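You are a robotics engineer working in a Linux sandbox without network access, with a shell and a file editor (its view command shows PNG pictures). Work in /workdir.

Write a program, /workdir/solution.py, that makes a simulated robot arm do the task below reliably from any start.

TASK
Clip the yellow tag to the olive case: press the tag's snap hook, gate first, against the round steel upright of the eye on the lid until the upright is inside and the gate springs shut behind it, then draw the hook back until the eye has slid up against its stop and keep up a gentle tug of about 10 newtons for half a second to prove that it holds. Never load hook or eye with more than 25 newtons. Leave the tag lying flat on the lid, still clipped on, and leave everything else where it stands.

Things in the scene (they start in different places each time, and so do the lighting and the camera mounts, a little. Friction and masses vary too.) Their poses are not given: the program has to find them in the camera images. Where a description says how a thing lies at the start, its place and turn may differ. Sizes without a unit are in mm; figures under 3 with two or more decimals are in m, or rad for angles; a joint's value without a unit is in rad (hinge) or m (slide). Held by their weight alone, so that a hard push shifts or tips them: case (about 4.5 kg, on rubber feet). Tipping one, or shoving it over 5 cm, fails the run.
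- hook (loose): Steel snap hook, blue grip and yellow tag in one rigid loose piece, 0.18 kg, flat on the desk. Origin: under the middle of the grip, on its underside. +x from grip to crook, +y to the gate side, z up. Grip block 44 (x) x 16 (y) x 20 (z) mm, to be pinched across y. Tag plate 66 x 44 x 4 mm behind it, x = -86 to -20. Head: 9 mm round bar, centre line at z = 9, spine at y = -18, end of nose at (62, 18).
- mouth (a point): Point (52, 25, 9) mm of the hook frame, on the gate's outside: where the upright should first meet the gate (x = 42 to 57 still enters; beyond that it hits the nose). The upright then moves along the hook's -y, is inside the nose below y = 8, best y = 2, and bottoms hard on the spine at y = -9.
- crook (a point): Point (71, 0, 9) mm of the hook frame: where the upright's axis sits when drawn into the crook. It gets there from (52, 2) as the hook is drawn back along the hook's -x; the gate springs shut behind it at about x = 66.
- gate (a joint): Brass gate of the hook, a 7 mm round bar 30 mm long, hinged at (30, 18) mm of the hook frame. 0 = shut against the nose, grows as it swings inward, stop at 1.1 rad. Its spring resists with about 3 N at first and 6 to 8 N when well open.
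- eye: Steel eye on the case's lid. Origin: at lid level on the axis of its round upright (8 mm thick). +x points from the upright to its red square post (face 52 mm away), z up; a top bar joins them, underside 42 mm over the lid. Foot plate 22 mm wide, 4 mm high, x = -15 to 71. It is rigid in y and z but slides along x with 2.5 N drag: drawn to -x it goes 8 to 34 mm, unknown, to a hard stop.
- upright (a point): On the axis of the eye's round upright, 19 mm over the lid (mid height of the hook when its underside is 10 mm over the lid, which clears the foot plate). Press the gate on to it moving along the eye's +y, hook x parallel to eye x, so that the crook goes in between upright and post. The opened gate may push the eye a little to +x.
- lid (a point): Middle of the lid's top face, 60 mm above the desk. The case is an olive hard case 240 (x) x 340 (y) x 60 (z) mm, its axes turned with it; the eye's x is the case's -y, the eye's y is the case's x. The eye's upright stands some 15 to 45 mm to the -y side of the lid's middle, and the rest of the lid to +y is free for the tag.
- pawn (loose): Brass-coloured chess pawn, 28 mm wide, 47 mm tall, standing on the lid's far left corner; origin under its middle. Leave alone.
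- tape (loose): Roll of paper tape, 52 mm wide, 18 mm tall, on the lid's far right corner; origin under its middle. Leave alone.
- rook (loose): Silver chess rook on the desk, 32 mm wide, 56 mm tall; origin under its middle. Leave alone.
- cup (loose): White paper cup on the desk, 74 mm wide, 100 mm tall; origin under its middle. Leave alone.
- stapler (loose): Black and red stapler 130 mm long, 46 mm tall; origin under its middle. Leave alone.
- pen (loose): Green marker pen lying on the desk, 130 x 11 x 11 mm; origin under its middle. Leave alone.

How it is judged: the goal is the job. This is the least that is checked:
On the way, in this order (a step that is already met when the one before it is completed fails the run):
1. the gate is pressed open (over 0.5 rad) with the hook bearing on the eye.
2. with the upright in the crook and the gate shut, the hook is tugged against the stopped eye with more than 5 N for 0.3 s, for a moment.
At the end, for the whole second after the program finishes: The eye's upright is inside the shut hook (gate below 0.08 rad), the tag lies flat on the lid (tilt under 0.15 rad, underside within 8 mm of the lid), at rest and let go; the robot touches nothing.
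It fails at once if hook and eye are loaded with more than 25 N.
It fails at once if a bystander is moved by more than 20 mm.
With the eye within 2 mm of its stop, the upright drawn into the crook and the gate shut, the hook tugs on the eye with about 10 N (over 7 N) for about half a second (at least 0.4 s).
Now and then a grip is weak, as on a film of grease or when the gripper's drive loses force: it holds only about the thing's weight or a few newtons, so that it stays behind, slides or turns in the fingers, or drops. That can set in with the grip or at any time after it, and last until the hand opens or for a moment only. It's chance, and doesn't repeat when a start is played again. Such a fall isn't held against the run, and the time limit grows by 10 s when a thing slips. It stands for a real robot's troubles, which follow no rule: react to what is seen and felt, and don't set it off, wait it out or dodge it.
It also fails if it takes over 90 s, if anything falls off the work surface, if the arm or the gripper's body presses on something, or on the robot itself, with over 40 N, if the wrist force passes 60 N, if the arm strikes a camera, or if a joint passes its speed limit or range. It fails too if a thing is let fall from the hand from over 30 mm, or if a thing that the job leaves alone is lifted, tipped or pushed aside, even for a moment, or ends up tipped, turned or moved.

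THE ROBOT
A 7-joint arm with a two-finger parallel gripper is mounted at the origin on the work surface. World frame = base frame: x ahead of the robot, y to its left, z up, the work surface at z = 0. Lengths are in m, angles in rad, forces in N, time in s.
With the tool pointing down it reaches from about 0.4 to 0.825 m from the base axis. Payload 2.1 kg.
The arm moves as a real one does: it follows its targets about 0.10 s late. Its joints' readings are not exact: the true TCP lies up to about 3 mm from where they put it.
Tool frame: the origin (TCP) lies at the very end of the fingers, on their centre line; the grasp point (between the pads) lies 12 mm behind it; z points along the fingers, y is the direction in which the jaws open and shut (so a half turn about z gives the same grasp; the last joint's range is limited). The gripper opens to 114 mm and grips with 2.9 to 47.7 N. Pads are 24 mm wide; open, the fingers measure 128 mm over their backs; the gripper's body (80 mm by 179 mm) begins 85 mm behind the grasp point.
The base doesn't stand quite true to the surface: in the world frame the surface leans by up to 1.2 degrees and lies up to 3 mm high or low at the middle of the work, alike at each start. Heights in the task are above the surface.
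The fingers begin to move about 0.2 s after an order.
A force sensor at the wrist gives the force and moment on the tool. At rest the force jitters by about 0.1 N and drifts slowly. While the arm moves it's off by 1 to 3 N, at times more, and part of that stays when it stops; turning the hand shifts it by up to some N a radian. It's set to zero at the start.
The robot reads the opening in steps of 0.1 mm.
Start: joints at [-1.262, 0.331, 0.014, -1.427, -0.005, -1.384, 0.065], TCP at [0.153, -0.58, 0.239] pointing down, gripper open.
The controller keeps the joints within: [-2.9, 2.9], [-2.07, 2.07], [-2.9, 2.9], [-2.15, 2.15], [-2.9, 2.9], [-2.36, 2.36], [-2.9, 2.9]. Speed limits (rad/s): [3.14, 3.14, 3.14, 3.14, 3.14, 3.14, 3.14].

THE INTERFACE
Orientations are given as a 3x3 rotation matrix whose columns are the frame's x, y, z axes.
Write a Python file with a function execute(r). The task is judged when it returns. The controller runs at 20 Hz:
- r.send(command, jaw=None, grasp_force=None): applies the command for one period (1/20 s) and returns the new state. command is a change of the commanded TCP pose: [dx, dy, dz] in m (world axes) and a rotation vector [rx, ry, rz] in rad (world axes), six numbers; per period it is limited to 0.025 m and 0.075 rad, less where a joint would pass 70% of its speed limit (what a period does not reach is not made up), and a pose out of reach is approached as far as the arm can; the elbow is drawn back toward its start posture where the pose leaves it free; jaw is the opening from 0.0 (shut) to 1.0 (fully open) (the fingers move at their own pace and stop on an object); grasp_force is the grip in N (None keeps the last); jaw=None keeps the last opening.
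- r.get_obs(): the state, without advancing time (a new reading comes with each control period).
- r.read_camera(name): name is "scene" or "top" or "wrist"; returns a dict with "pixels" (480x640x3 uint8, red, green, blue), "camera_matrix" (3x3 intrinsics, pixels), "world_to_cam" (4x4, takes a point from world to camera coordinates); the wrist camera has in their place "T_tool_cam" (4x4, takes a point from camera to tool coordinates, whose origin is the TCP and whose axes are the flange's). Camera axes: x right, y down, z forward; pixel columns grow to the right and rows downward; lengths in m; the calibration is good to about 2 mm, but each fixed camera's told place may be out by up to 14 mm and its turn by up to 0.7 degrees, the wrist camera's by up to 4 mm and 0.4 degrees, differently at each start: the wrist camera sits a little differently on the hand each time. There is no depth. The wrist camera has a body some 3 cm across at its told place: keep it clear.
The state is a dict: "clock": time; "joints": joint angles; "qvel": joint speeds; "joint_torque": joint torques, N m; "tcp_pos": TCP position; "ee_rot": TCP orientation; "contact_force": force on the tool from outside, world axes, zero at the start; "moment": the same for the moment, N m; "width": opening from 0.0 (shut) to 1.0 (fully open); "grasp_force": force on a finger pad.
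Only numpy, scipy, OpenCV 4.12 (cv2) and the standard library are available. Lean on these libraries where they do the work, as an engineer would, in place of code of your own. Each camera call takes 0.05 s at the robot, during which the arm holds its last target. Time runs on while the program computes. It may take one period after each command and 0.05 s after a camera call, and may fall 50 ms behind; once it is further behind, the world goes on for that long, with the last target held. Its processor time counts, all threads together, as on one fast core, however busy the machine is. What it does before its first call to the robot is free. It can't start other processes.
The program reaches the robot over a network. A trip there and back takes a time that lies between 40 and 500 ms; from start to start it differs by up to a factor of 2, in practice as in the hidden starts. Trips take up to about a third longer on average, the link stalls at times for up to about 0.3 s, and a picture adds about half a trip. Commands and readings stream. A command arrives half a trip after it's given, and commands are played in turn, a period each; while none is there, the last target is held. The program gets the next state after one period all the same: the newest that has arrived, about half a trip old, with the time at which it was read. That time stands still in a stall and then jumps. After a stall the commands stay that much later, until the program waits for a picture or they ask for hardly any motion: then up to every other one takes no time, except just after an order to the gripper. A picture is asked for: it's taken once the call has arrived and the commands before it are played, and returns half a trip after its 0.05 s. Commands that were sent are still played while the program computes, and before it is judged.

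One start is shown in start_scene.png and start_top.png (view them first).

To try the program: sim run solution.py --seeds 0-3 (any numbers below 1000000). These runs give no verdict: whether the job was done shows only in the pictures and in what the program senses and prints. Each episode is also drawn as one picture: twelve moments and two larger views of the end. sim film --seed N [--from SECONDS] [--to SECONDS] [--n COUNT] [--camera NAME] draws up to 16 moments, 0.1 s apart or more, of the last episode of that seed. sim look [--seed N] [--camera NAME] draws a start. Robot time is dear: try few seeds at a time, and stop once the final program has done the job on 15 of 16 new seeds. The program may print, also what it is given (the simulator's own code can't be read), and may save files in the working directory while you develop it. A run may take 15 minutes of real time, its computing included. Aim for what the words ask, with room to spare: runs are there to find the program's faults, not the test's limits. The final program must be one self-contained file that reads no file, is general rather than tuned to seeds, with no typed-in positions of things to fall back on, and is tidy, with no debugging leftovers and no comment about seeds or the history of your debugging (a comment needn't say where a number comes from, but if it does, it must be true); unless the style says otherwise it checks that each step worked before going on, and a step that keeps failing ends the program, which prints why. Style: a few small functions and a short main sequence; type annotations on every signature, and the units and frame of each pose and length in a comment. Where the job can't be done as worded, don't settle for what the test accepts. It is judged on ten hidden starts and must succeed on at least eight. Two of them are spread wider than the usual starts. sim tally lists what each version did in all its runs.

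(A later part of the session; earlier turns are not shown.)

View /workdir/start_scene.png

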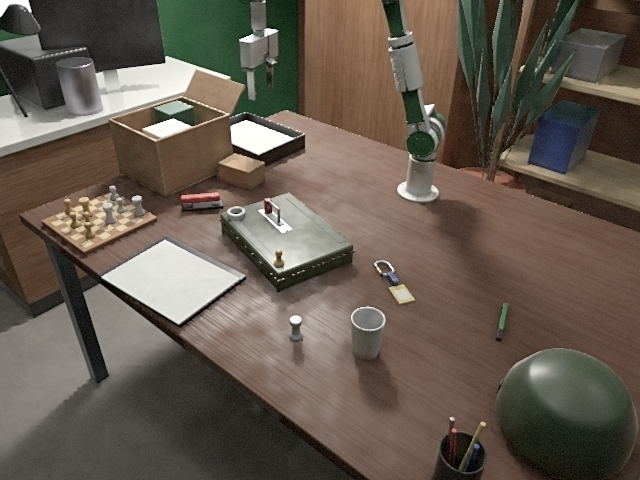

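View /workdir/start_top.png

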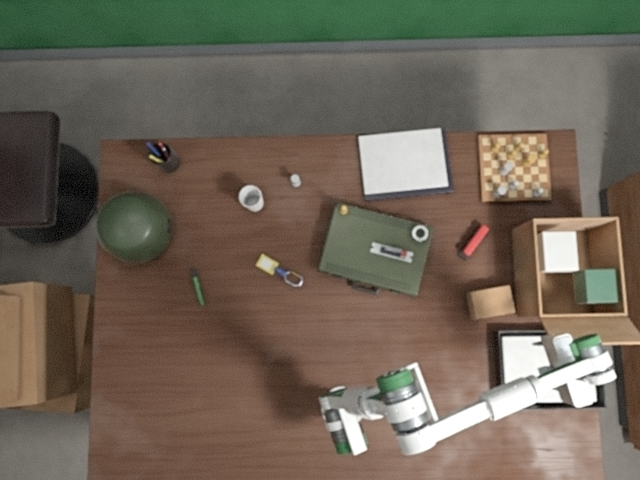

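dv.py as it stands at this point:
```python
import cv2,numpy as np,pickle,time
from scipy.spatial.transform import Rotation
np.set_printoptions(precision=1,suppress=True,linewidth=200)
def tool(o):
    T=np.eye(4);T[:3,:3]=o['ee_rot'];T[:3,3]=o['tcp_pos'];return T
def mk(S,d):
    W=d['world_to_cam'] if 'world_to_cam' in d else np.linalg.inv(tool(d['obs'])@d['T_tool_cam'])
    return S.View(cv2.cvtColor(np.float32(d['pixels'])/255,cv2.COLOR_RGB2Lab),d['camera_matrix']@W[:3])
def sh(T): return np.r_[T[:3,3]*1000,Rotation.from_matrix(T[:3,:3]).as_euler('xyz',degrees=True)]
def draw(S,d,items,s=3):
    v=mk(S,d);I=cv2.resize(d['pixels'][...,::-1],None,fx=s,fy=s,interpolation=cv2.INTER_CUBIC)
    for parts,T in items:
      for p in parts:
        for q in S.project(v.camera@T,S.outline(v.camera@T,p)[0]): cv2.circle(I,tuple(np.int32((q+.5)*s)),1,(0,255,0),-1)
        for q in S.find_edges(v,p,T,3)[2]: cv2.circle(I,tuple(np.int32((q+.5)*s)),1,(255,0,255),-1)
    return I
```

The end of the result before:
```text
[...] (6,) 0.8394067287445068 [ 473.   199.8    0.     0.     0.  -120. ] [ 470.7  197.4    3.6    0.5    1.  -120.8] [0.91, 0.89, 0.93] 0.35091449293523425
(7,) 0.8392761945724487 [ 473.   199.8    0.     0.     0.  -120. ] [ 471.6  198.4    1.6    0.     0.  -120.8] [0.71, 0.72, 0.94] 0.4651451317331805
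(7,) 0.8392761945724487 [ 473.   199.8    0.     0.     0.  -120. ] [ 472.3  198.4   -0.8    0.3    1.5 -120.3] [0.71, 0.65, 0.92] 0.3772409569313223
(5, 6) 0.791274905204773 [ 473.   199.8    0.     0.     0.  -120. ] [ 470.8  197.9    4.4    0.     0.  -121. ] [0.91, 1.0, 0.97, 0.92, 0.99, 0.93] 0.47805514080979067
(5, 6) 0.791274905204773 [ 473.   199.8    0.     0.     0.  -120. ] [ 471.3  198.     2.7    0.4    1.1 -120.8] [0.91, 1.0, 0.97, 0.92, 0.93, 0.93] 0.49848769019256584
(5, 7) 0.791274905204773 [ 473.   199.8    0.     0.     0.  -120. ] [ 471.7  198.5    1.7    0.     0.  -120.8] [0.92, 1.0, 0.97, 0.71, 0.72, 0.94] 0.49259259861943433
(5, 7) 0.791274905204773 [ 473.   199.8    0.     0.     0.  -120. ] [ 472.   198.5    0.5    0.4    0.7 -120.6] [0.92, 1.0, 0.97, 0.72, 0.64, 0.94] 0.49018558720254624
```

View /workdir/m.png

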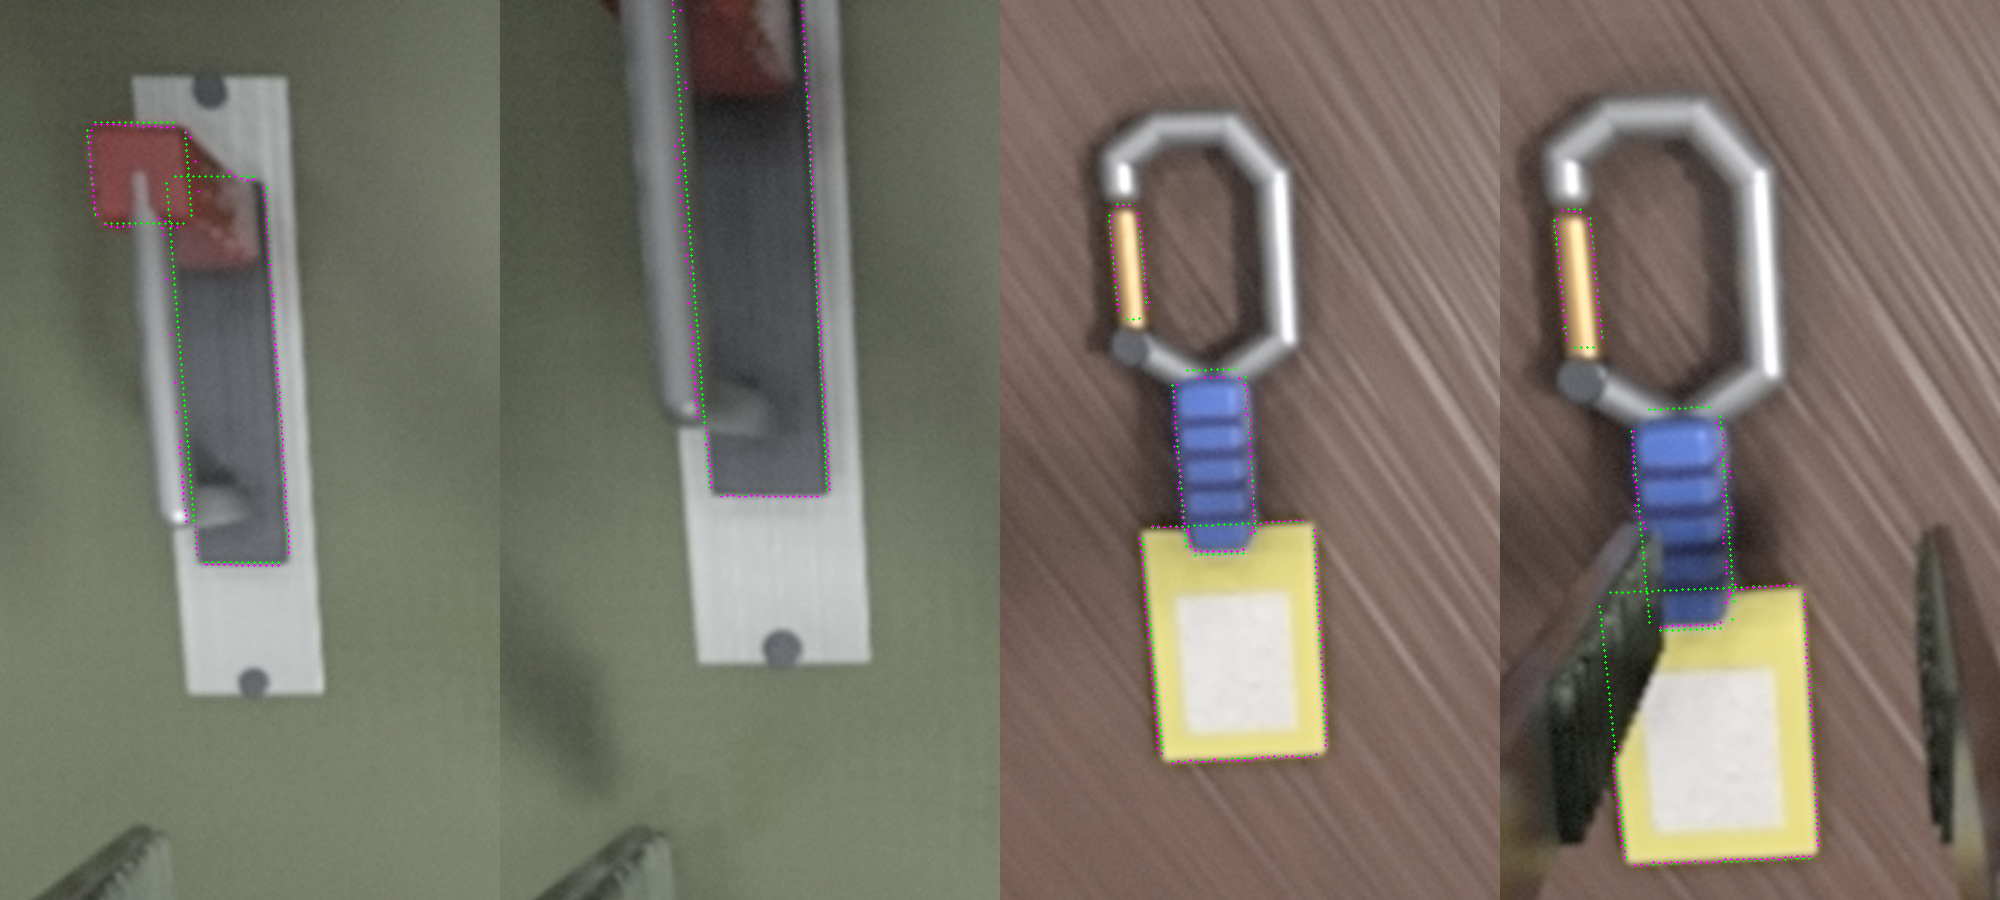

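```bash
cd /workdir; cat > solution.py <<'E'
"""Clip the tag's snap hook to the eye on the case, tug it, and lay it on the lid.

Units are m, rad, N and s unless a comment says px. A Pose is a 4x4 matrix that takes
points from a thing's own frame (as in the task's description) to the frame named with it.
"""
from typing import Any, NamedTuple, Optional, Sequence

import cv2
import numpy as np
from numpy.linalg import inv, norm
from scipy.optimize import least_squares
from scipy.spatial.transform import Rotation

Array = np.ndarray
Pose = np.ndarray
Robot = Any
State = dict[str, Any]


class Mishap(Exception):
    """A step did not work; the message says why."""


class Part(NamedTuple):
    """A box of one colour on a thing."""
    tint: Sequence[float]  # weights on L, a, b that put the part about 1 above its surroundings
    low: Sequence[float]  # opposite corners, m, thing's frame
    high: Sequence[float]


class View(NamedTuple):
    lab: Array  # picture in CIE Lab
    camera: Array  # 3x4, world (m) to picture (px)
    tool: Pose  # tool in world when it was taken


class Grasp(NamedTuple):
    hook: Pose  # hook in tool
    width: float  # jaw opening, m


TAG = Part((0, -1 / 30, 1 / 30), (-0.086, -0.022, 0.002), (-0.020, 0.022, 0.004))
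GRIP = Part((0, 0, -1 / 35), (-0.0215, -0.008, 0.012), (0.0205, 0.008, 0.019))
GATE = Part((0, 1 / 60, 1 / 30), (0.0345, 0.0145, 0.009), (0.0615, 0.0215, 0.009))
FOOT = Part((-1 / 25, 0, 0), (-0.015, -0.011, 0.003), (0.071, 0.011, 0.004))
POST = Part((0, 1 / 25, 0), (0.052, -0.009, 0.049), (0.069, 0.009, 0.049))
RAIL = Part((1 / 40, 0, -1 / 20), (-0.048, -0.017, 0.002), (0.092, 0.017, 0.002))
LID = Part((0, -1 / 10, 0), (-0.200, -0.120, 0.0), (0.140, 0.120, 0.0))
HOOK = (TAG, GRIP, GATE)
EYE = (FOOT, POST)

# Places of the eye's origin in the hook frame, m: the hook rides 10 mm over the lid.
BESIDE = (0.052, 0.036, -0.010)
INSIDE = (0.052, 0.002, -0.010)
CROOK = (0.071, 0.0, -0.010)

LID_HEIGHT = 0.060  # m over the desk
TIP_HEIGHT = 0.0045  # m, TCP over the hook's underside
JAW_SPAN = 0.114  # m, fully open
JAW_CLEAR = 0.045  # m, opening around the grip
GRIP_FORCE = 45.0
TUG_FORCE = 10.0
MAX_TWIST = 2.75  # keeps the last joint inside its range
PERIOD = 0.05
FAST, SLOW, CREEP = 0.30, 0.025, 0.010  # mean speeds, m/s
ATTEMPTS = 5

# Freedoms of a fit, as indices into (x, y, z, roll, pitch, yaw) of the thing's frame.
PLANAR, LEVEL, FREE = (0, 1, 5), (0, 1, 2, 5), (0, 1, 2, 3, 4, 5)


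# ---------------------------------------------------------------- geometry

def pose(place: Sequence[float], turn: Sequence[float] = (0, 0, 0)) -> Pose:
    """Pose from a place (m) and a rotation vector (rad), both in the parent frame."""
    out = np.eye(4)
    out[:3, :3], out[:3, 3] = Rotation.from_rotvec(turn).as_matrix(), place
    return out


def heading(frame: Pose) -> float:
    """Angle of the frame's x axis about the parent's z."""
    return np.arctan2(frame[1, 0], frame[0, 0])


def bearing(frame: Pose) -> float:
    """Angle at which a frame (in world) lies as seen from the robot's base."""
    return np.arctan2(frame[1, 3], frame[0, 3])


def twist(tool: Pose) -> float:
    """Approximate angle of the last joint for a downward tool pose (in world)."""
    return (bearing(tool) - heading(tool) + np.pi) % (2 * np.pi) - np.pi


def tilt(frame: Pose) -> float:
    """Angle between the frame's z axis and the parent's."""
    return np.arccos(np.clip(frame[2, 2], -1, 1))


def level(frame: Pose) -> Pose:
    """The frame (in world) with its tilt taken out."""
    return pose(frame[:3, 3], (0, 0, heading(frame)))


def tool_at(thing: Pose, place: Sequence[float]) -> Pose:
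    """Tool in world, pointing down at a place (m, thing's frame) of a thing (in world).

    The camera is on the thing's +x side, unless the wrist cannot turn that far.
    """
    turn = (np.pi, 0, 0) if abs(twist(thing)) < MAX_TWIST else (0, np.pi, 0)
    return thing @ pose(place, turn)


# ---------------------------------------------------------------- vision

def look(r: Robot, name: str = "wrist") -> View:
    """Take a picture; the arm must be at rest."""
    shot = r.read_camera(name)
    tool = tool_pose(r)
    to_camera = inv(tool @ shot["T_tool_cam"]) if name == "wrist" else shot["world_to_cam"]
    lab = cv2.cvtColor(np.float32(shot["pixels"]) / 255, cv2.COLOR_RGB2Lab)
    return View(lab, shot["camera_matrix"] @ to_camera[:3], tool)


def project(camera: Array, points: Array) -> Array:
    """Pixels of points (m, in the frame that the 3x4 camera matrix takes)."""
    rays = points @ camera[:, :3].T + camera[:, 3]
    return rays[:, :2] / rays[:, 2:]


def search(view: View, parts: Sequence[Part], centre: Sequence[float], reach: float,
           cell: float) -> tuple[float, Pose]:
    """Score (up to 1) and level pose in world at which the parts stand out best.

    Tries every turn on a grid of `cell` m within `reach` m of `centre` (m, world).
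    """
    size = 2 * round(reach / cell) + 1
    images = [view.lab @ np.float32(part.tint) for part in parts]
    best = (-np.inf, np.eye(4))
    for yaw in np.radians(np.arange(-180, 180, 5)):
        grid = pose(centre, (0, 0, yaw)) @ pose((-reach, -reach, 0))  # grid's corner in world
        score = np.zeros((size, size), np.float32)
        for part, image in zip(parts, images):
            x, y, _ = np.add(part.low, part.high) / 2
            plane = [[cell, 0, x], [0, cell, y], [0, 0, part.high[2]], [0, 0, 1]]
            flat = cv2.warpPerspective(image, view.camera @ grid @ plane, (size, size),
                                       flags=cv2.INTER_LINEAR | cv2.WARP_INVERSE_MAP,
                                       borderMode=cv2.BORDER_REPLICATE)
            inner = 2 * (np.subtract(part.high, part.low)[:2] / (2 * cell)).astype(int) + 1
            rim_share = float(1 - inner.prod() / (inner + 4).prod())
            contrast = (cv2.blur(flat, inner) - cv2.blur(flat, inner + 4)) / rim_share
            score += np.tanh(2 * contrast) / len(parts)
        _, top, _, (col, row) = cv2.minMaxLoc(score)
        if top > best[0]:
            best = (top, grid @ pose((col * cell, row * cell, 0)))
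    return best


def outline(camera: Array, part: Part) -> tuple[Array, Array]:
    """Points (m, thing's frame) on the part's silhouette and their outward picture normals."""
    corners = np.array(np.meshgrid(*zip(part.low, part.high))).reshape(3, -1).T
    pixels = project(camera, corners)
    hull = cv2.convexHull(np.float32(pixels), returnPoints=False).ravel()
    points, normals = [], []
    for a, b in zip(hull, np.roll(hull, -1)):
        du, dv = pixels[b] - pixels[a]
        length = np.hypot(du, dv)  # px
        for along in np.arange(3, length - 2, 2):
            points.append(corners[a] + (corners[b] - corners[a]) * along / length)
            normals.append((dv / length, -du / length))
    return np.reshape(points, (-1, 3)), np.reshape(normals, (-1, 2))


def find_edges(view: View, part: Part, thing: Pose, reach: float) -> tuple[Array, ...]:
    """Look for a part's edge within `reach` px of where the thing (in world) puts it.

    Returns the outline's points and normals, the pixels found, and which were found at all.
    """
    points, normals = outline(view.camera @ thing, part)
    pixels = project(view.camera @ thing, points)
    offsets = np.arange(-reach - 1.5, reach + 1.6, 0.25)  # px
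    lines = np.float32(pixels[:, None] + offsets[:, None] * normals[:, None])
    profiles = cv2.remap(view.lab, lines, None, cv2.INTER_CUBIC,
                         borderMode=cv2.BORDER_REPLICATE) @ part.tint
    drop = profiles[:, :-12] - profiles[:, 12:]  # across 3 px
    peak = drop.argmax(axis=1)
    seen = (drop.max(axis=1) > 0.25) & (peak > 0) & (peak < drop.shape[1] - 1)
    return points, normals, pixels + offsets[peak + 6, None] * normals, seen


def share_seen(view: View, part: Part, thing: Pose) -> float:
    """Share of a part's outline that shows where the thing (in world) puts it."""
    return find_edges(view, part, thing, 3)[3].mean()


def fit(views: Sequence[View], parts: Sequence[Part], thing: Pose, free: Sequence[int]) -> Pose:
    """Refine a thing's pose in world until its parts' outlines lie on the pictures' edges."""
    def shifted(values: Array) -> Pose:
        change = np.zeros(6)  # mm and fiftieths of a rad, thing's frame
        change[list(free)] = values
        return thing @ pose(change[:3] / 1000, change[3:] / 50)

    def misses(values: Array) -> Array:
        trial = shifted(values)
        return np.concatenate([((project(camera @ trial, points) - found) * normals).sum(1)[seen]
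                               for camera, (points, normals, found, seen) in edges])

    for reach in (10, 6, 4, 3):  # px
        edges = [(v.camera, find_edges(v, part, thing, reach)) for v in views for part in parts]
        start = np.zeros(len(free))
        if misses(start).size > 20:
            thing = shifted(least_squares(misses, start, loss="cauchy", f_scale=reach / 4,
                                          ftol=1e-4).x)
    return thing


# ---------------------------------------------------------------- motion

def tool_pose(r: Robot) -> Pose:
    """Tool in world, as last read."""
    state = r.get_obs()
    return pose(state["tcp_pos"], Rotation.from_matrix(state["ee_rot"]).as_rotvec())


def step(r: Robot, shift: Sequence[float] = (0, 0, 0), turn: Sequence[float] = (0, 0, 0)) -> State:
    """Command a shift (m) and turn (rad), world axes, and hold still until a reading is fresh."""
    clock = r.get_obs()["clock"]
    state = r.send(np.r_[shift, turn])
    while state["clock"] == clock:
        state = r.send(np.zeros(6))
    return state


def rest(r: Robot) -> Array:
    """Wait until the arm stands still; returns the force on the tool (world axes)."""
    states = [step(r) for _ in range(6)]
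    while len(states) < 30 and np.abs(states[-1]["joints"] - states[-3]["joints"]).max() > 0.001:
        states.append(step(r))
    return np.mean([state["contact_force"] for state in states[-4:]], axis=0)


def check_width(state: State, grasp: Optional[Grasp]) -> None:
    """The jaws keep their opening for as long as the hook sits square between them."""
    if grasp and abs(state["width"] * JAW_SPAN - grasp.width) > 0.001:
        raise Mishap("the hook turned in the fingers or dropped out")


def move(r: Robot, goal: Pose, speed: float = FAST, grasp: Optional[Grasp] = None,
         max_force: float = 12.0) -> bool:
    """Move the tool straight to a goal (in world); False if a force stopped it on the way."""
    start, zero = tool_pose(r), r.get_obs()["contact_force"]
    shift = goal[:3, 3] - start[:3, 3]  # m, world
    swing = np.array([0, 0, bearing(goal) - twist(goal) - bearing(start) + twist(start)])
    lean = Rotation.from_matrix((pose((0, 0, 0), -swing) @ goal @ inv(start))[:3, :3]).as_rotvec()
    duration = max(norm(shift) / speed, 2 * np.sqrt(norm(shift)), norm(swing + lean) / 0.9, 0.2)
    path = (1 - np.cos(np.linspace(0, np.pi, int(duration / PERIOD) + 2))) / 2
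    blocked = False
    for done, share in zip(path, np.diff(path)):
        turn = swing + Rotation.from_rotvec(swing * done).apply(lean)
        state = step(r, shift * share, turn * share)
        check_width(state, grasp)
        blocked = norm(state["contact_force"] - zero) > max_force
        if blocked:
            break
    return not (norm(rest(r) - zero) > max_force or blocked)


def go(r: Robot, goal: Pose, speed: float = FAST, grasp: Optional[Grasp] = None,
       max_force: float = 12.0) -> None:
    """A move of the tool to a goal (in world) that has to arrive."""
    for _ in range(3):
        if not move(r, goal, speed, grasp, max_force):
            raise Mishap("something blocked the hand's way")
        miss = inv(goal) @ tool_pose(r)  # tool in goal
        if norm(miss[:3, 3]) < 0.005 and abs(heading(miss)) < 0.02:
            return
    raise Mishap("the arm cannot reach its goal")


def raised(r: Robot, height: float) -> Pose:
    """The tool's present pose in world, `height` m higher."""
    return pose((0, 0, height)) @ tool_pose(r)


def set_jaw(r: Robot, opening: float) -> float:
    """Order an opening (m) and return the one at which the fingers come to rest."""
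    r.send(np.zeros(6), jaw=opening / JAW_SPAN, grasp_force=GRIP_FORCE)
    widths = [step(r)["width"] * JAW_SPAN for _ in range(12)]
    while len(widths) < 60 and np.ptp(widths[-4:]) > 0.00015:
        widths.append(step(r)["width"] * JAW_SPAN)
    return widths[-1]


# ---------------------------------------------------------------- the job

def spot(r: Robot, parts: Sequence[Part], height: float) -> Pose:
    """Rough pose in world, from the top camera, of a thing lying `height` m over the desk."""
    return search(look(r, "top"), parts, (0.55, 0.05, height), 0.6, 0.004)[1]


def inspect(r: Robot, thing: Pose) -> list[View]:
    """Two close wrist views, side by side, of a thing at a rough pose (in world)."""
    r.send(np.zeros(6), jaw=1.0)
    views = []
    for side in (0.05, -0.02):  # m along the thing's y
        go(r, tool_at(level(thing), (-0.02, side, 0.11)))
        views.append(look(r))
    return views


def find_eye(r: Robot) -> Pose:
    """Eye in world."""
    rough = spot(r, EYE + (RAIL, LID), LID_HEIGHT)
    go(r, raised(r, 0.06))
    go(r, tool_at(rough, (0.0, 0.03, 0.20)))
    views = inspect(r, rough)
    _, eye = search(views[-1], EYE + (RAIL,), rough[:3, 3], 0.08, 0.002)
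    eye = fit(views, EYE, eye, LEVEL)
    if min(share_seen(views[-1], part, eye) for part in EYE) < 0.4:
        raise Mishap("the eye is not to be seen")
    return eye


def find_hook(r: Robot, rough: Pose) -> Pose:
    """Hook in world, looked for around a rough pose (in world), then all over the desk."""
    for _ in range(2):
        views = inspect(r, rough)
        _, hook = max((search(views[-1], HOOK, (*rough[:2, 3], height), 0.14, 0.002)
                       for height in (0, LID_HEIGHT / 2, LID_HEIGHT)), key=lambda match: match[0])
        hook = fit(views, HOOK, hook, FREE)
        if min(share_seen(views[-1], part, hook) for part in (TAG, GRIP)) > 0.5:
            return hook if tilt(hook) > 0.1 else fit(views, HOOK, level(hook), LEVEL)
        rough = spot(r, HOOK, LID_HEIGHT / 2)
    raise Mishap("the hook is not to be seen lying grip up")


def pick(r: Robot, hook: Pose) -> Grasp:
    """Pinch the grip of the hook (in world) and see how it has settled between the fingers."""
    r.send(np.zeros(6), jaw=JAW_CLEAR / JAW_SPAN)
    go(r, tool_at(hook, (0, 0, 0.06)))
    go(r, tool_at(hook, (0, 0, TIP_HEIGHT + 0.007)))
    if not move(r, tool_at(hook, (0, 0, TIP_HEIGHT)), CREEP, max_force=4.0):
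        move(r, raised(r, 0.004), max_force=np.inf)
    width = set_jaw(r, 0.0)
    if not 0.013 < width < 0.018:
        raise Mishap("the fingers did not close on the grip")
    view = look(r)
    return Grasp(inv(view.tool) @ fit([view], HOOK, hook, PLANAR), width)


def check_held(r: Robot, grasp: Grasp) -> View:
    """Take a picture and make sure that the hook still sits in the hand as it was grasped."""
    view = look(r)
    expected = view.tool @ grasp.hook  # hook in world
    slip = inv(expected) @ fit([view], HOOK, expected, PLANAR)  # hook seen in hook expected
    if norm(slip[:3, 3]) > 0.002 or abs(heading(slip)) > 0.04 or share_seen(view, GRIP, expected) < 0.2:
        raise Mishap("the hook slipped in the fingers")
    return view


def tool_for(grasp: Grasp, eye: Pose, place: Sequence[float]) -> Pose:
    """Tool in world that puts the eye (in world) at a place (m) in the held hook's frame."""
    return eye @ inv(grasp.hook @ pose(place))


def carry(r: Robot, grasp: Grasp, eye: Pose) -> None:
    """Bring the hook beside the eye (in world), over the lid's free end and clear of the pawn."""
    x, y, z = (inv(eye) @ tool_pose(r) @ grasp.hook)[:3, 3]  # hook in eye, m
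    move(r, raised(r, 0.012), grasp=grasp)
    check_held(r, grasp)
    if z < -0.010:
        go(r, raised(r, 0.010 - z), grasp=grasp)
        go(r, tool_for(grasp, eye, (min(-x, 0.32), max(-y, BESIDE[1]), -0.022)), grasp=grasp)
        check_held(r, grasp)
        go(r, tool_for(grasp, eye, (BESIDE[0], BESIDE[1] + 0.006, -0.018)), FAST / 2, grasp)
    go(r, tool_for(grasp, eye, BESIDE), FAST / 6, grasp)
    if grasp.hook[0, 0] < 0:
        raise Mishap("the hook could only be reached with the camera facing away from its head")


def clip(r: Robot, grasp: Grasp, eye: Pose) -> None:
    """Press the gate on to the upright of the eye (in world) until that is inside the nose."""
    eye = fit([check_held(r, grasp)], EYE, eye, (0, 1))
    go(r, tool_for(grasp, eye, np.subtract(BESIDE, (0, 0.005, 0))), SLOW, grasp)
    go(r, tool_for(grasp, eye, INSIDE), 0.015, grasp, max_force=15.0)
    view = check_held(r, grasp)
    if share_seen(view, GATE, view.tool @ grasp.hook) > 0.5:
        raise Mishap("the gate did not open")


def tug(r: Robot, grasp: Grasp, eye: Pose) -> None:
    """Draw the hook back until the eye (in world) stops, keep up the tug, then ease off."""
    along = eye[:3, 0]  # eye's x in world
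    go(r, tool_for(grasp, eye, CROOK), SLOW, grasp)
    look(r)
    zero = rest(r)
    for _ in range(200):
        state = step(r, -along * 0.006 * PERIOD)
        if (state["contact_force"] - zero) @ along > 6:
            break
    for _ in range(12):
        step(r)
    check_held(r, grasp)
    move(r, pose(along * 0.004) @ tool_pose(r), CREEP, grasp, 20)


def lay_down(r: Robot, surface: float) -> None:
    move(r, raised(r, surface + TIP_HEIGHT - 0.005 - tool_pose(r)[2, 3]), CREEP, max_force=3.5)
    look(r)
    set_jaw(r, JAW_CLEAR)
    move(r, raised(r, 0.08), max_force=np.inf)
    look(r)


def execute(r: Robot) -> None:
    eye = find_eye(r)
    hook = find_hook(r, spot(r, HOOK, 0.0))
    grasp = pick(r, hook)
    carry(r, grasp, eye)
    clip(r, grasp, eye)
    tug(r, grasp, eye)
    lay_down(r, eye[2, 3])
E
cat > wrap.txt <<'E'

# ======== development wrapper
import pickle as _pk, sys as _sys, traceback as _tb
_exec = execute
def _sh(T): return np.r_[T[:3,3]*1000,Rotation.from_matrix(T[:3,:3]).as_euler('xyz',degrees=True)]
def _who():
    f=_sys._getframe(2); n=[]
    while f and f.f_code.co_name!='execute': n.append(f.f_code.co_name); f=f.f_back
    return '/'.join(n[::-1])
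class _R:
    def __init__(s,r): s.r=r; s.L=[]; s.D=[]; s.F=[]
    def get_obs(s): return s.r.get_obs()
    def send(s,c,jaw=None,grasp_force=None):
        w=_who()
        jaw,grasp_force=_inject(s,w,jaw,grasp_force)
        o=s.r.send(c,jaw=jaw,grasp_force=grasp_force); s.L.append((np.array(c),o,w)); return o
    def read_camera(s,n):
        d=s.r.read_camera(n); s.D.append(dict(d,obs=s.r.get_obs(),who=_who())); return d
def _inject(s,w,jaw,gf): return jaw,gf
def execute(r):
    global fit
    np.set_printoptions(precision=1,suppress=True,linewidth=200)
    R=_R(r); f0=fit
    def f1(views,parts,thing,free):
        T=f0(views,parts,thing,free); R.F.append((len(R.D)-1,len(views),[tuple(p) for p in parts],thing,free,T,_who())); return T
    fit=f1
    try: _exec(R)
    except Exception: print(_tb.format_exc())
    finally:
        fit=f0
        key='%.3f'%R.D[0]['camera_matrix'][0,0]+'_%d'%(abs(R.D[0]['world_to_cam'][0,3])*1e5)
        _pk.dump((R.L,R.D,R.F),open('d/k%s.pk'%key,'wb')); print('KEY',key)
E
cat > run.sh <<'E'
#!/bin/bash
# usage: run.sh seeds [extra]
cat solution.py wrap.txt $2 > dev.py
sim run dev.py --seeds $1 | tee last.txt | grep -v KEY
awk '/^seed [0-9]+:/{s=$2;sub(":","",s)} /KEY/{system("mv d/k"$2".pk d/s"s".pk")}' last.txt
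E
chmod +x run.sh
cat > an.py <<'E'
import sys
from dv import *
import dv, solution as S
def mk(S,d):
    W=d['world_to_cam'] if 'world_to_cam' in d else np.linalg.inv(tool(d['obs'])@d['T_tool_cam'])
    return S.View(cv2.cvtColor(np.float32(d['pixels'])/255,cv2.COLOR_RGB2Lab),d['camera_matrix']@W[:3],tool(d['obs']))
dv.mk=mk
def load(s): return pickle.load(open(f'd/s{s}.pk','rb'))
def fits(s):
    L,D,F=load(s)
    for i,n,parts,g,free,T,w in F:
        v=mk(S,D[i]);print('%2d %5.1f %-28s'%(i,D[i]['obs']['clock'],w),sh(T),'d',sh(np.linalg.inv(g)@T),[round(float(S.share_seen(v,S.Part(*p),T)),2) for p in parts])
def sheet(s,first=5,ids=None):
    L,D,F=load(s);I=[]
    for i,d in enumerate(D):
        if (ids and i not in ids) or (not ids and i<first): continue
        im=draw(S,d,[([S.Part(*p) for p in f[2]],f[5]) for f in F if f[0]==i],2)[:840,380:820].copy()
        cv2.putText(im,'%d %.1f %s'%(i,d['obs']['clock'],d['who']),(3,830),0,.55,(0,255,255),2);I.append(im)
    while len(I)%4:I.append(I[0]*0)
    cv2.imwrite('m.png',np.vstack([np.hstack(I[i:i+4]) for i in range(0,len(I),4)]))
def trace(s,keys,every=1):
    L,D,F=load(s);E=F[0][5];c=np.zeros(3)
    for k,(cmd,o,w) in enumerate(L):
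        if any(x in w for x in keys):
            c+=cmd[:3]
            if k%every==0:print('%.2f'%o['clock'],'c',c@E[:3,:3]*1000,'p',(o['tcp_pos']-E[:3,3])@E[:3,:3]*1000,'F',o['contact_force']@E[:3,:3],'w %.1f g %.0f'%(o['width']*114,o['grasp_force']),w)
if __name__=='__main__': exec(sys.argv[1])
E
./run.sh 3; python3 an.py "fits(3);sheet(3,6);trace(3,['clip','tug','lay'],2)"
```

View /workdir/m.png

```text
seed 3: ran (35.18 s, 1.07 s of it while the program computed)
  peaks (forces smoothed over 0.04 s; joint_speed as a share of its limit): {'wrist_N': 5.78, 'joint_speed': 0.35}
  printed:
    Traceback (most recent call last):
      File "/workdir/dev.py", line 450, in execute
        try: _exec(R)
             ~~~~~^^^
      File "/workdir/dev.py", line 421, in execute
        clip(r, grasp, eye)
        ~~~~^^^^^^^^^^^^^^^
      File "/workdir/dev.py", line 389, in clip
        raise Mishap("the gate did not open")
    program.Mishap: the gate did not open
    
seed 3 drawn, picture: /workdir/pics/film_3_3.png
1 run
 2   9.6 find_eye                     [ 510.  -131.6   63.     0.     0.   -87. ] d [-2.6  0.3  3.   0.   0.  -2. ] [0.88, 1.0]
 5  15.6 find_hook                    [522.9 246.2   1.9   1.1   0.6 -80.8] d [ 2.4  1.   1.9  1.1  0.6 -0.8] [0.92, 1.0, 1.0]
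 5  15.6 find_hook                    [522.7 246.1   2.5   0.    0.  -80.9] d [ 0.1 -0.2  0.6  0.   0.  -0.1] [0.92, 1.0, 1.0]
 6  20.1 pick                         [523.1 245.5   2.5   0.    0.  -81. ] d [ 0.7  0.2  0.   0.   0.  -0.1] [0.15, 0.82, 0.92]
 7  21.0 carry/check_held             [524.3 246.   14.3   0.2   0.1 -81. ] d [-0.   0.1 -0.  -0.   0.  -0.1] [0.14, 0.88, 0.9]
 8  23.4 carry/check_held             [457.6 186.   84.8   0.   -0.  -87.1] d [-0.   0.1  0.   0.   0.  -0.1] [0.14, 0.86, 0.88]
 9  28.6 clip/check_held              [472.1 -81.5  73.4   0.1  -0.  -86.8] d [-0.1 -0.   0.   0.   0.   0.1] [0.13, 0.81, 0.92]
 9  28.6 clip                         [ 509.1 -131.    63.     0.     0.   -87. ] d [-0.6 -0.8  0.   0.   0.   0. ] [0.85, 0.67]
10  33.8 clip/check_held              [504.1 -78.8  73.1   0.    0.  -87.2] d [-0.4  0.2 -0.   0.   0.  -0.2] [0.11, 0.91, 0.92]
28.75 c [-0.3  1.1 -0.1] p [-52.6 -36.   15.2] F [ 0.   0.4 -2.4] w 15.8 g 45 clip/go/move/step
28.85 c [-0.7  3.  -0.3] p [-52.7 -36.2  15.1] F [ 0.2  0.1 -2.2] w 15.8 g 45 clip/go/move/step
28.95 c [-0.7  3.3 -0.4] p [-53.1 -36.   15. ] F [ 0.4  0.3 -2.2] w 15.8 g 45 clip/go/move/rest/step
29.05 c [-0.7  3.3 -0.4] p [-53.7 -35.7  14.6] F [-0.2 -0.1 -2.6] w 15.8 g 45 clip/go/move/rest/step
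29.15 c [-0.7  3.3 -0.4] p [-53.7 -34.4  14.7] F [-0.   0.1 -2.4] w 15.8 g 45 clip/go/move/rest/step
29.25 c [-0.7  3.3 -0.4] p [-53.6 -34.   14.7] F [-0.4  0.1 -2.3] w 15.8 g 45 clip/go/move/rest/step
29.35 c [-0.7  3.3 -0.4] p [-53.5 -33.7  14.6] F [ 0.   0.2 -2.4] w 15.8 g 45 clip/go/move/rest/step
29.45 c [-0.7  3.3 -0.4] p [-53.5 -33.6  14.5] F [-0.1  0.2 -2.3] w 15.8 g 45 clip/go/move/rest/step
29.54 c [-0.7  3.3 -0.4] p [-53.5 -33.5  14.5] F [ 0.1  0.  -2.2] w 15.8 g 45 clip/go/move/rest/step
29.65 c [-0.7  3.3 -0.4] p [-53.5 -33.4  14.4] F [ 0.2  0.2 -2.5] w 15.8 g 45 clip/go/move/rest/step
29.75 c [-0.7  3.3 -0.4] p [-53.5 -33.3  14.4] F [ 0.   0.5 -2.1] w 15.8 g 45 clip/go/move/rest/step
29.85 c [-0.7  3.3 -0.4] p [-53.4 -33.2  14.4] F [-0.2  0.3 -2.2] w 15.8 g 45 clip/go/move/rest/step
29.95 c [-0.7  3.3 -0.4] p [-53.4 -33.1  14.3] F [-0.   0.2 -2.3] w 15.8 g 45 clip/go/move/rest/step
30.05 c [-0.7  3.3 -0.4] p [-53.4 -33.1  14.3] F [ 0.2  0.1 -2.3] w 15.8 g 45 clip/go/move/rest/step
30.15 c [-0.7  3.3 -0.4] p [-53.4 -33.   14.2] F [-0.1 -0.  -2.3] w 15.8 g 45 clip/go/move/rest/step
30.25 c [-0.7  3.3 -0.4] p [-53.4 -32.9  14.2] F [-0.1  0.1 -2.2] w 15.8 g 45 clip/go/move/rest/step
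30.35 c [-0.7  3.3 -0.4] p [-53.4 -32.8  14.2] F [ 0.1  0.1 -2.1] w 15.8 g 45 clip/go/move/rest/step
30.45 c [-0.7  3.4 -0.4] p [-53.4 -32.7  14.1] F [ 0.2  0.2 -2.3] w 15.8 g 45 clip/go/move/step
30.55 c [-0.7  3.7 -0.4] p [-53.3 -32.6  14.4] F [ 0.4  0.3 -2.4] w 15.8 g 45 clip/go/move/step
30.65 c [-0.7  4.4 -0.3] p [-53.3 -32.4  14.7] F [-0.   0.1 -2.1] w 15.8 g 45 clip/go/move/step
30.75 c [-0.7  5.5 -0.3] p [-53.4 -32.3  14.7] F [-0.   0.3 -2.2] w 15.8 g 45 clip/go/move/step
30.85 c [-0.7  6.9 -0.3] p [-53.5 -32.3  14.7] F [ 0.2  0.  -2.4] w 15.8 g 45 clip/go/move/step
30.95 c [-0.7  8.5 -0.2] p [-53.6 -32.4  14.6] F [-0.2  0.3 -2.3] w 15.8 g 45 clip/go/move/step
31.05 c [-0.7 10.4 -0.2] p [-53.8 -32.1  14.9] F [ 0.2  0.1 -2.1] w 15.8 g 45 clip/go/move/step
31.15 c [-0.7 12.4 -0.1] p [-53.6 -29.6  15.1] F [ 0.1  0.2 -2.1] w 15.8 g 45 clip/go/move/step
31.25 c [-0.7 14.6 -0. ] p [-53.6 -27.   15.1] F [-0.2 -0.2 -2.3] w 15.8 g 45 clip/go/move/step
31.35 c [-0.7 16.9  0. ] p [-53.6 -26.   14.9] F [ 0.3 -0.2 -2.5] w 15.8 g 45 clip/go/move/step
31.44 c [-0.7 19.2  0.1] p [-53.9 -25.7  14.7] F [ 0.  -1.7 -1.8] w 15.8 g 45 clip/go/move/step
31.55 c [-0.7 21.5  0.2] p [-53.8 -24.4  14. ] F [-0.8 -3.2 -2.1] w 15.8 g 45 clip/go/move/step
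31.65 c [-0.7 23.7  0.2] p [-53.8 -21.7  14. ] F [-0.7 -4.1 -2. ] w 15.8 g 45 clip/go/move/step
31.75 c [-0.7 25.8  0.3] p [-53.6 -19.   14. ] F [-0.1 -4.3 -2.8] w 15.8 g 45 clip/go/move/step
31.85 c [-0.7 27.6  0.3] p [-53.8 -16.1  14.2] F [-1.  -4.9 -3. ] w 15.8 g 45 clip/go/move/step
31.95 c [-0.7 29.3  0.4] p [-54.4 -13.3  14.4] F [-1.6 -4.7 -2.3] w 15.8 g 45 clip/go/move/step
32.05 c [-0.7 30.6  0.4] p [-55.  -10.9  14.4] F [-2.1 -4.9 -2.6] w 15.8 g 45 clip/go/move/step
32.15 c [-0.7 31.7  0.5] p [-56.   -8.8  14.5] F [-2.1 -5.2 -2.4] w 15.8 g 45 clip/go/move/step
32.24 c [-0.7 32.4  0.5] p [-57.2  -6.8  14.6] F [-2.  -4.1 -2.6] w 15.8 g 45 clip/go/move/step
32.35 c [-0.7 32.8  0.5] p [-57.3  -5.5  14.7] F [-2.5 -4.6 -2.4] w 15.8 g 45 clip/go/move/step
32.45 c [-0.7 32.8  0.5] p [-58.3  -3.5  14.9] F [-3.7 -2.6 -2.5] w 15.8 g 45 clip/go/move/rest/step
32.55 c [-0.7 32.8  0.5] p [-53.2   2.8  17.1] F [ 0.5  0.6 -1.8] w 15.8 g 45 clip/go/move/rest/step
32.65 c [-0.7 32.8  0.5] p [-52.2  -0.6  16.9] F [ 0.   0.2 -1.9] w 15.8 g 45 clip/go/move/rest/step
32.75 c [-0.7 32.8  0.5] p [-52.3  -1.4  16.9] F [-0.4  0.1 -1.8] w 15.8 g 45 clip/go/move/rest/step
32.85 c [-0.7 32.8  0.5] p [-51.6   0.4  16.9] F [-0.  -0.2 -2.1] w 15.8 g 45 clip/go/move/rest/step
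32.95 c [-0.7 32.8  0.5] p [-52.1  -1.3  16.2] F [ 0.5  0.1 -2.2] w 15.8 g 45 clip/go/move/rest/step
33.05 c [-0.7 32.8  0.5] p [-52.7  -2.4  15.6] F [ 0.2  0.2 -2.2] w 15.8 g 45 clip/go/move/rest/step
33.15 c [-0.7 32.8  0.5] p [-53.1  -2.7  15.2] F [ 0.2  0.3 -2.3] w 15.8 g 45 clip/go/move/rest/step
33.25 c [-0.7 32.8  0.5] p [-53.3  -3.3  14.9] F [-0.2  0.3 -2.3] w 15.8 g 45 clip/go/move/rest/step
33.35 c [-0.7 32.8  0.5] p [-53.4  -3.6  14.7] F [ 0.3  0.3 -2.3] w 15.8 g 45 clip/go/move/rest/step
33.45 c [-0.7 32.8  0.5] p [-53.4  -3.8  14.6] F [ 0.2  0.4 -2.3] w 15.8 g 45 clip/go/move/rest/step
33.55 c [-0.7 32.8  0.5] p [-53.5  -3.9  14.6] F [ 0.2  0.3 -2.1] w 15.8 g 45 clip/go/move/rest/step
```

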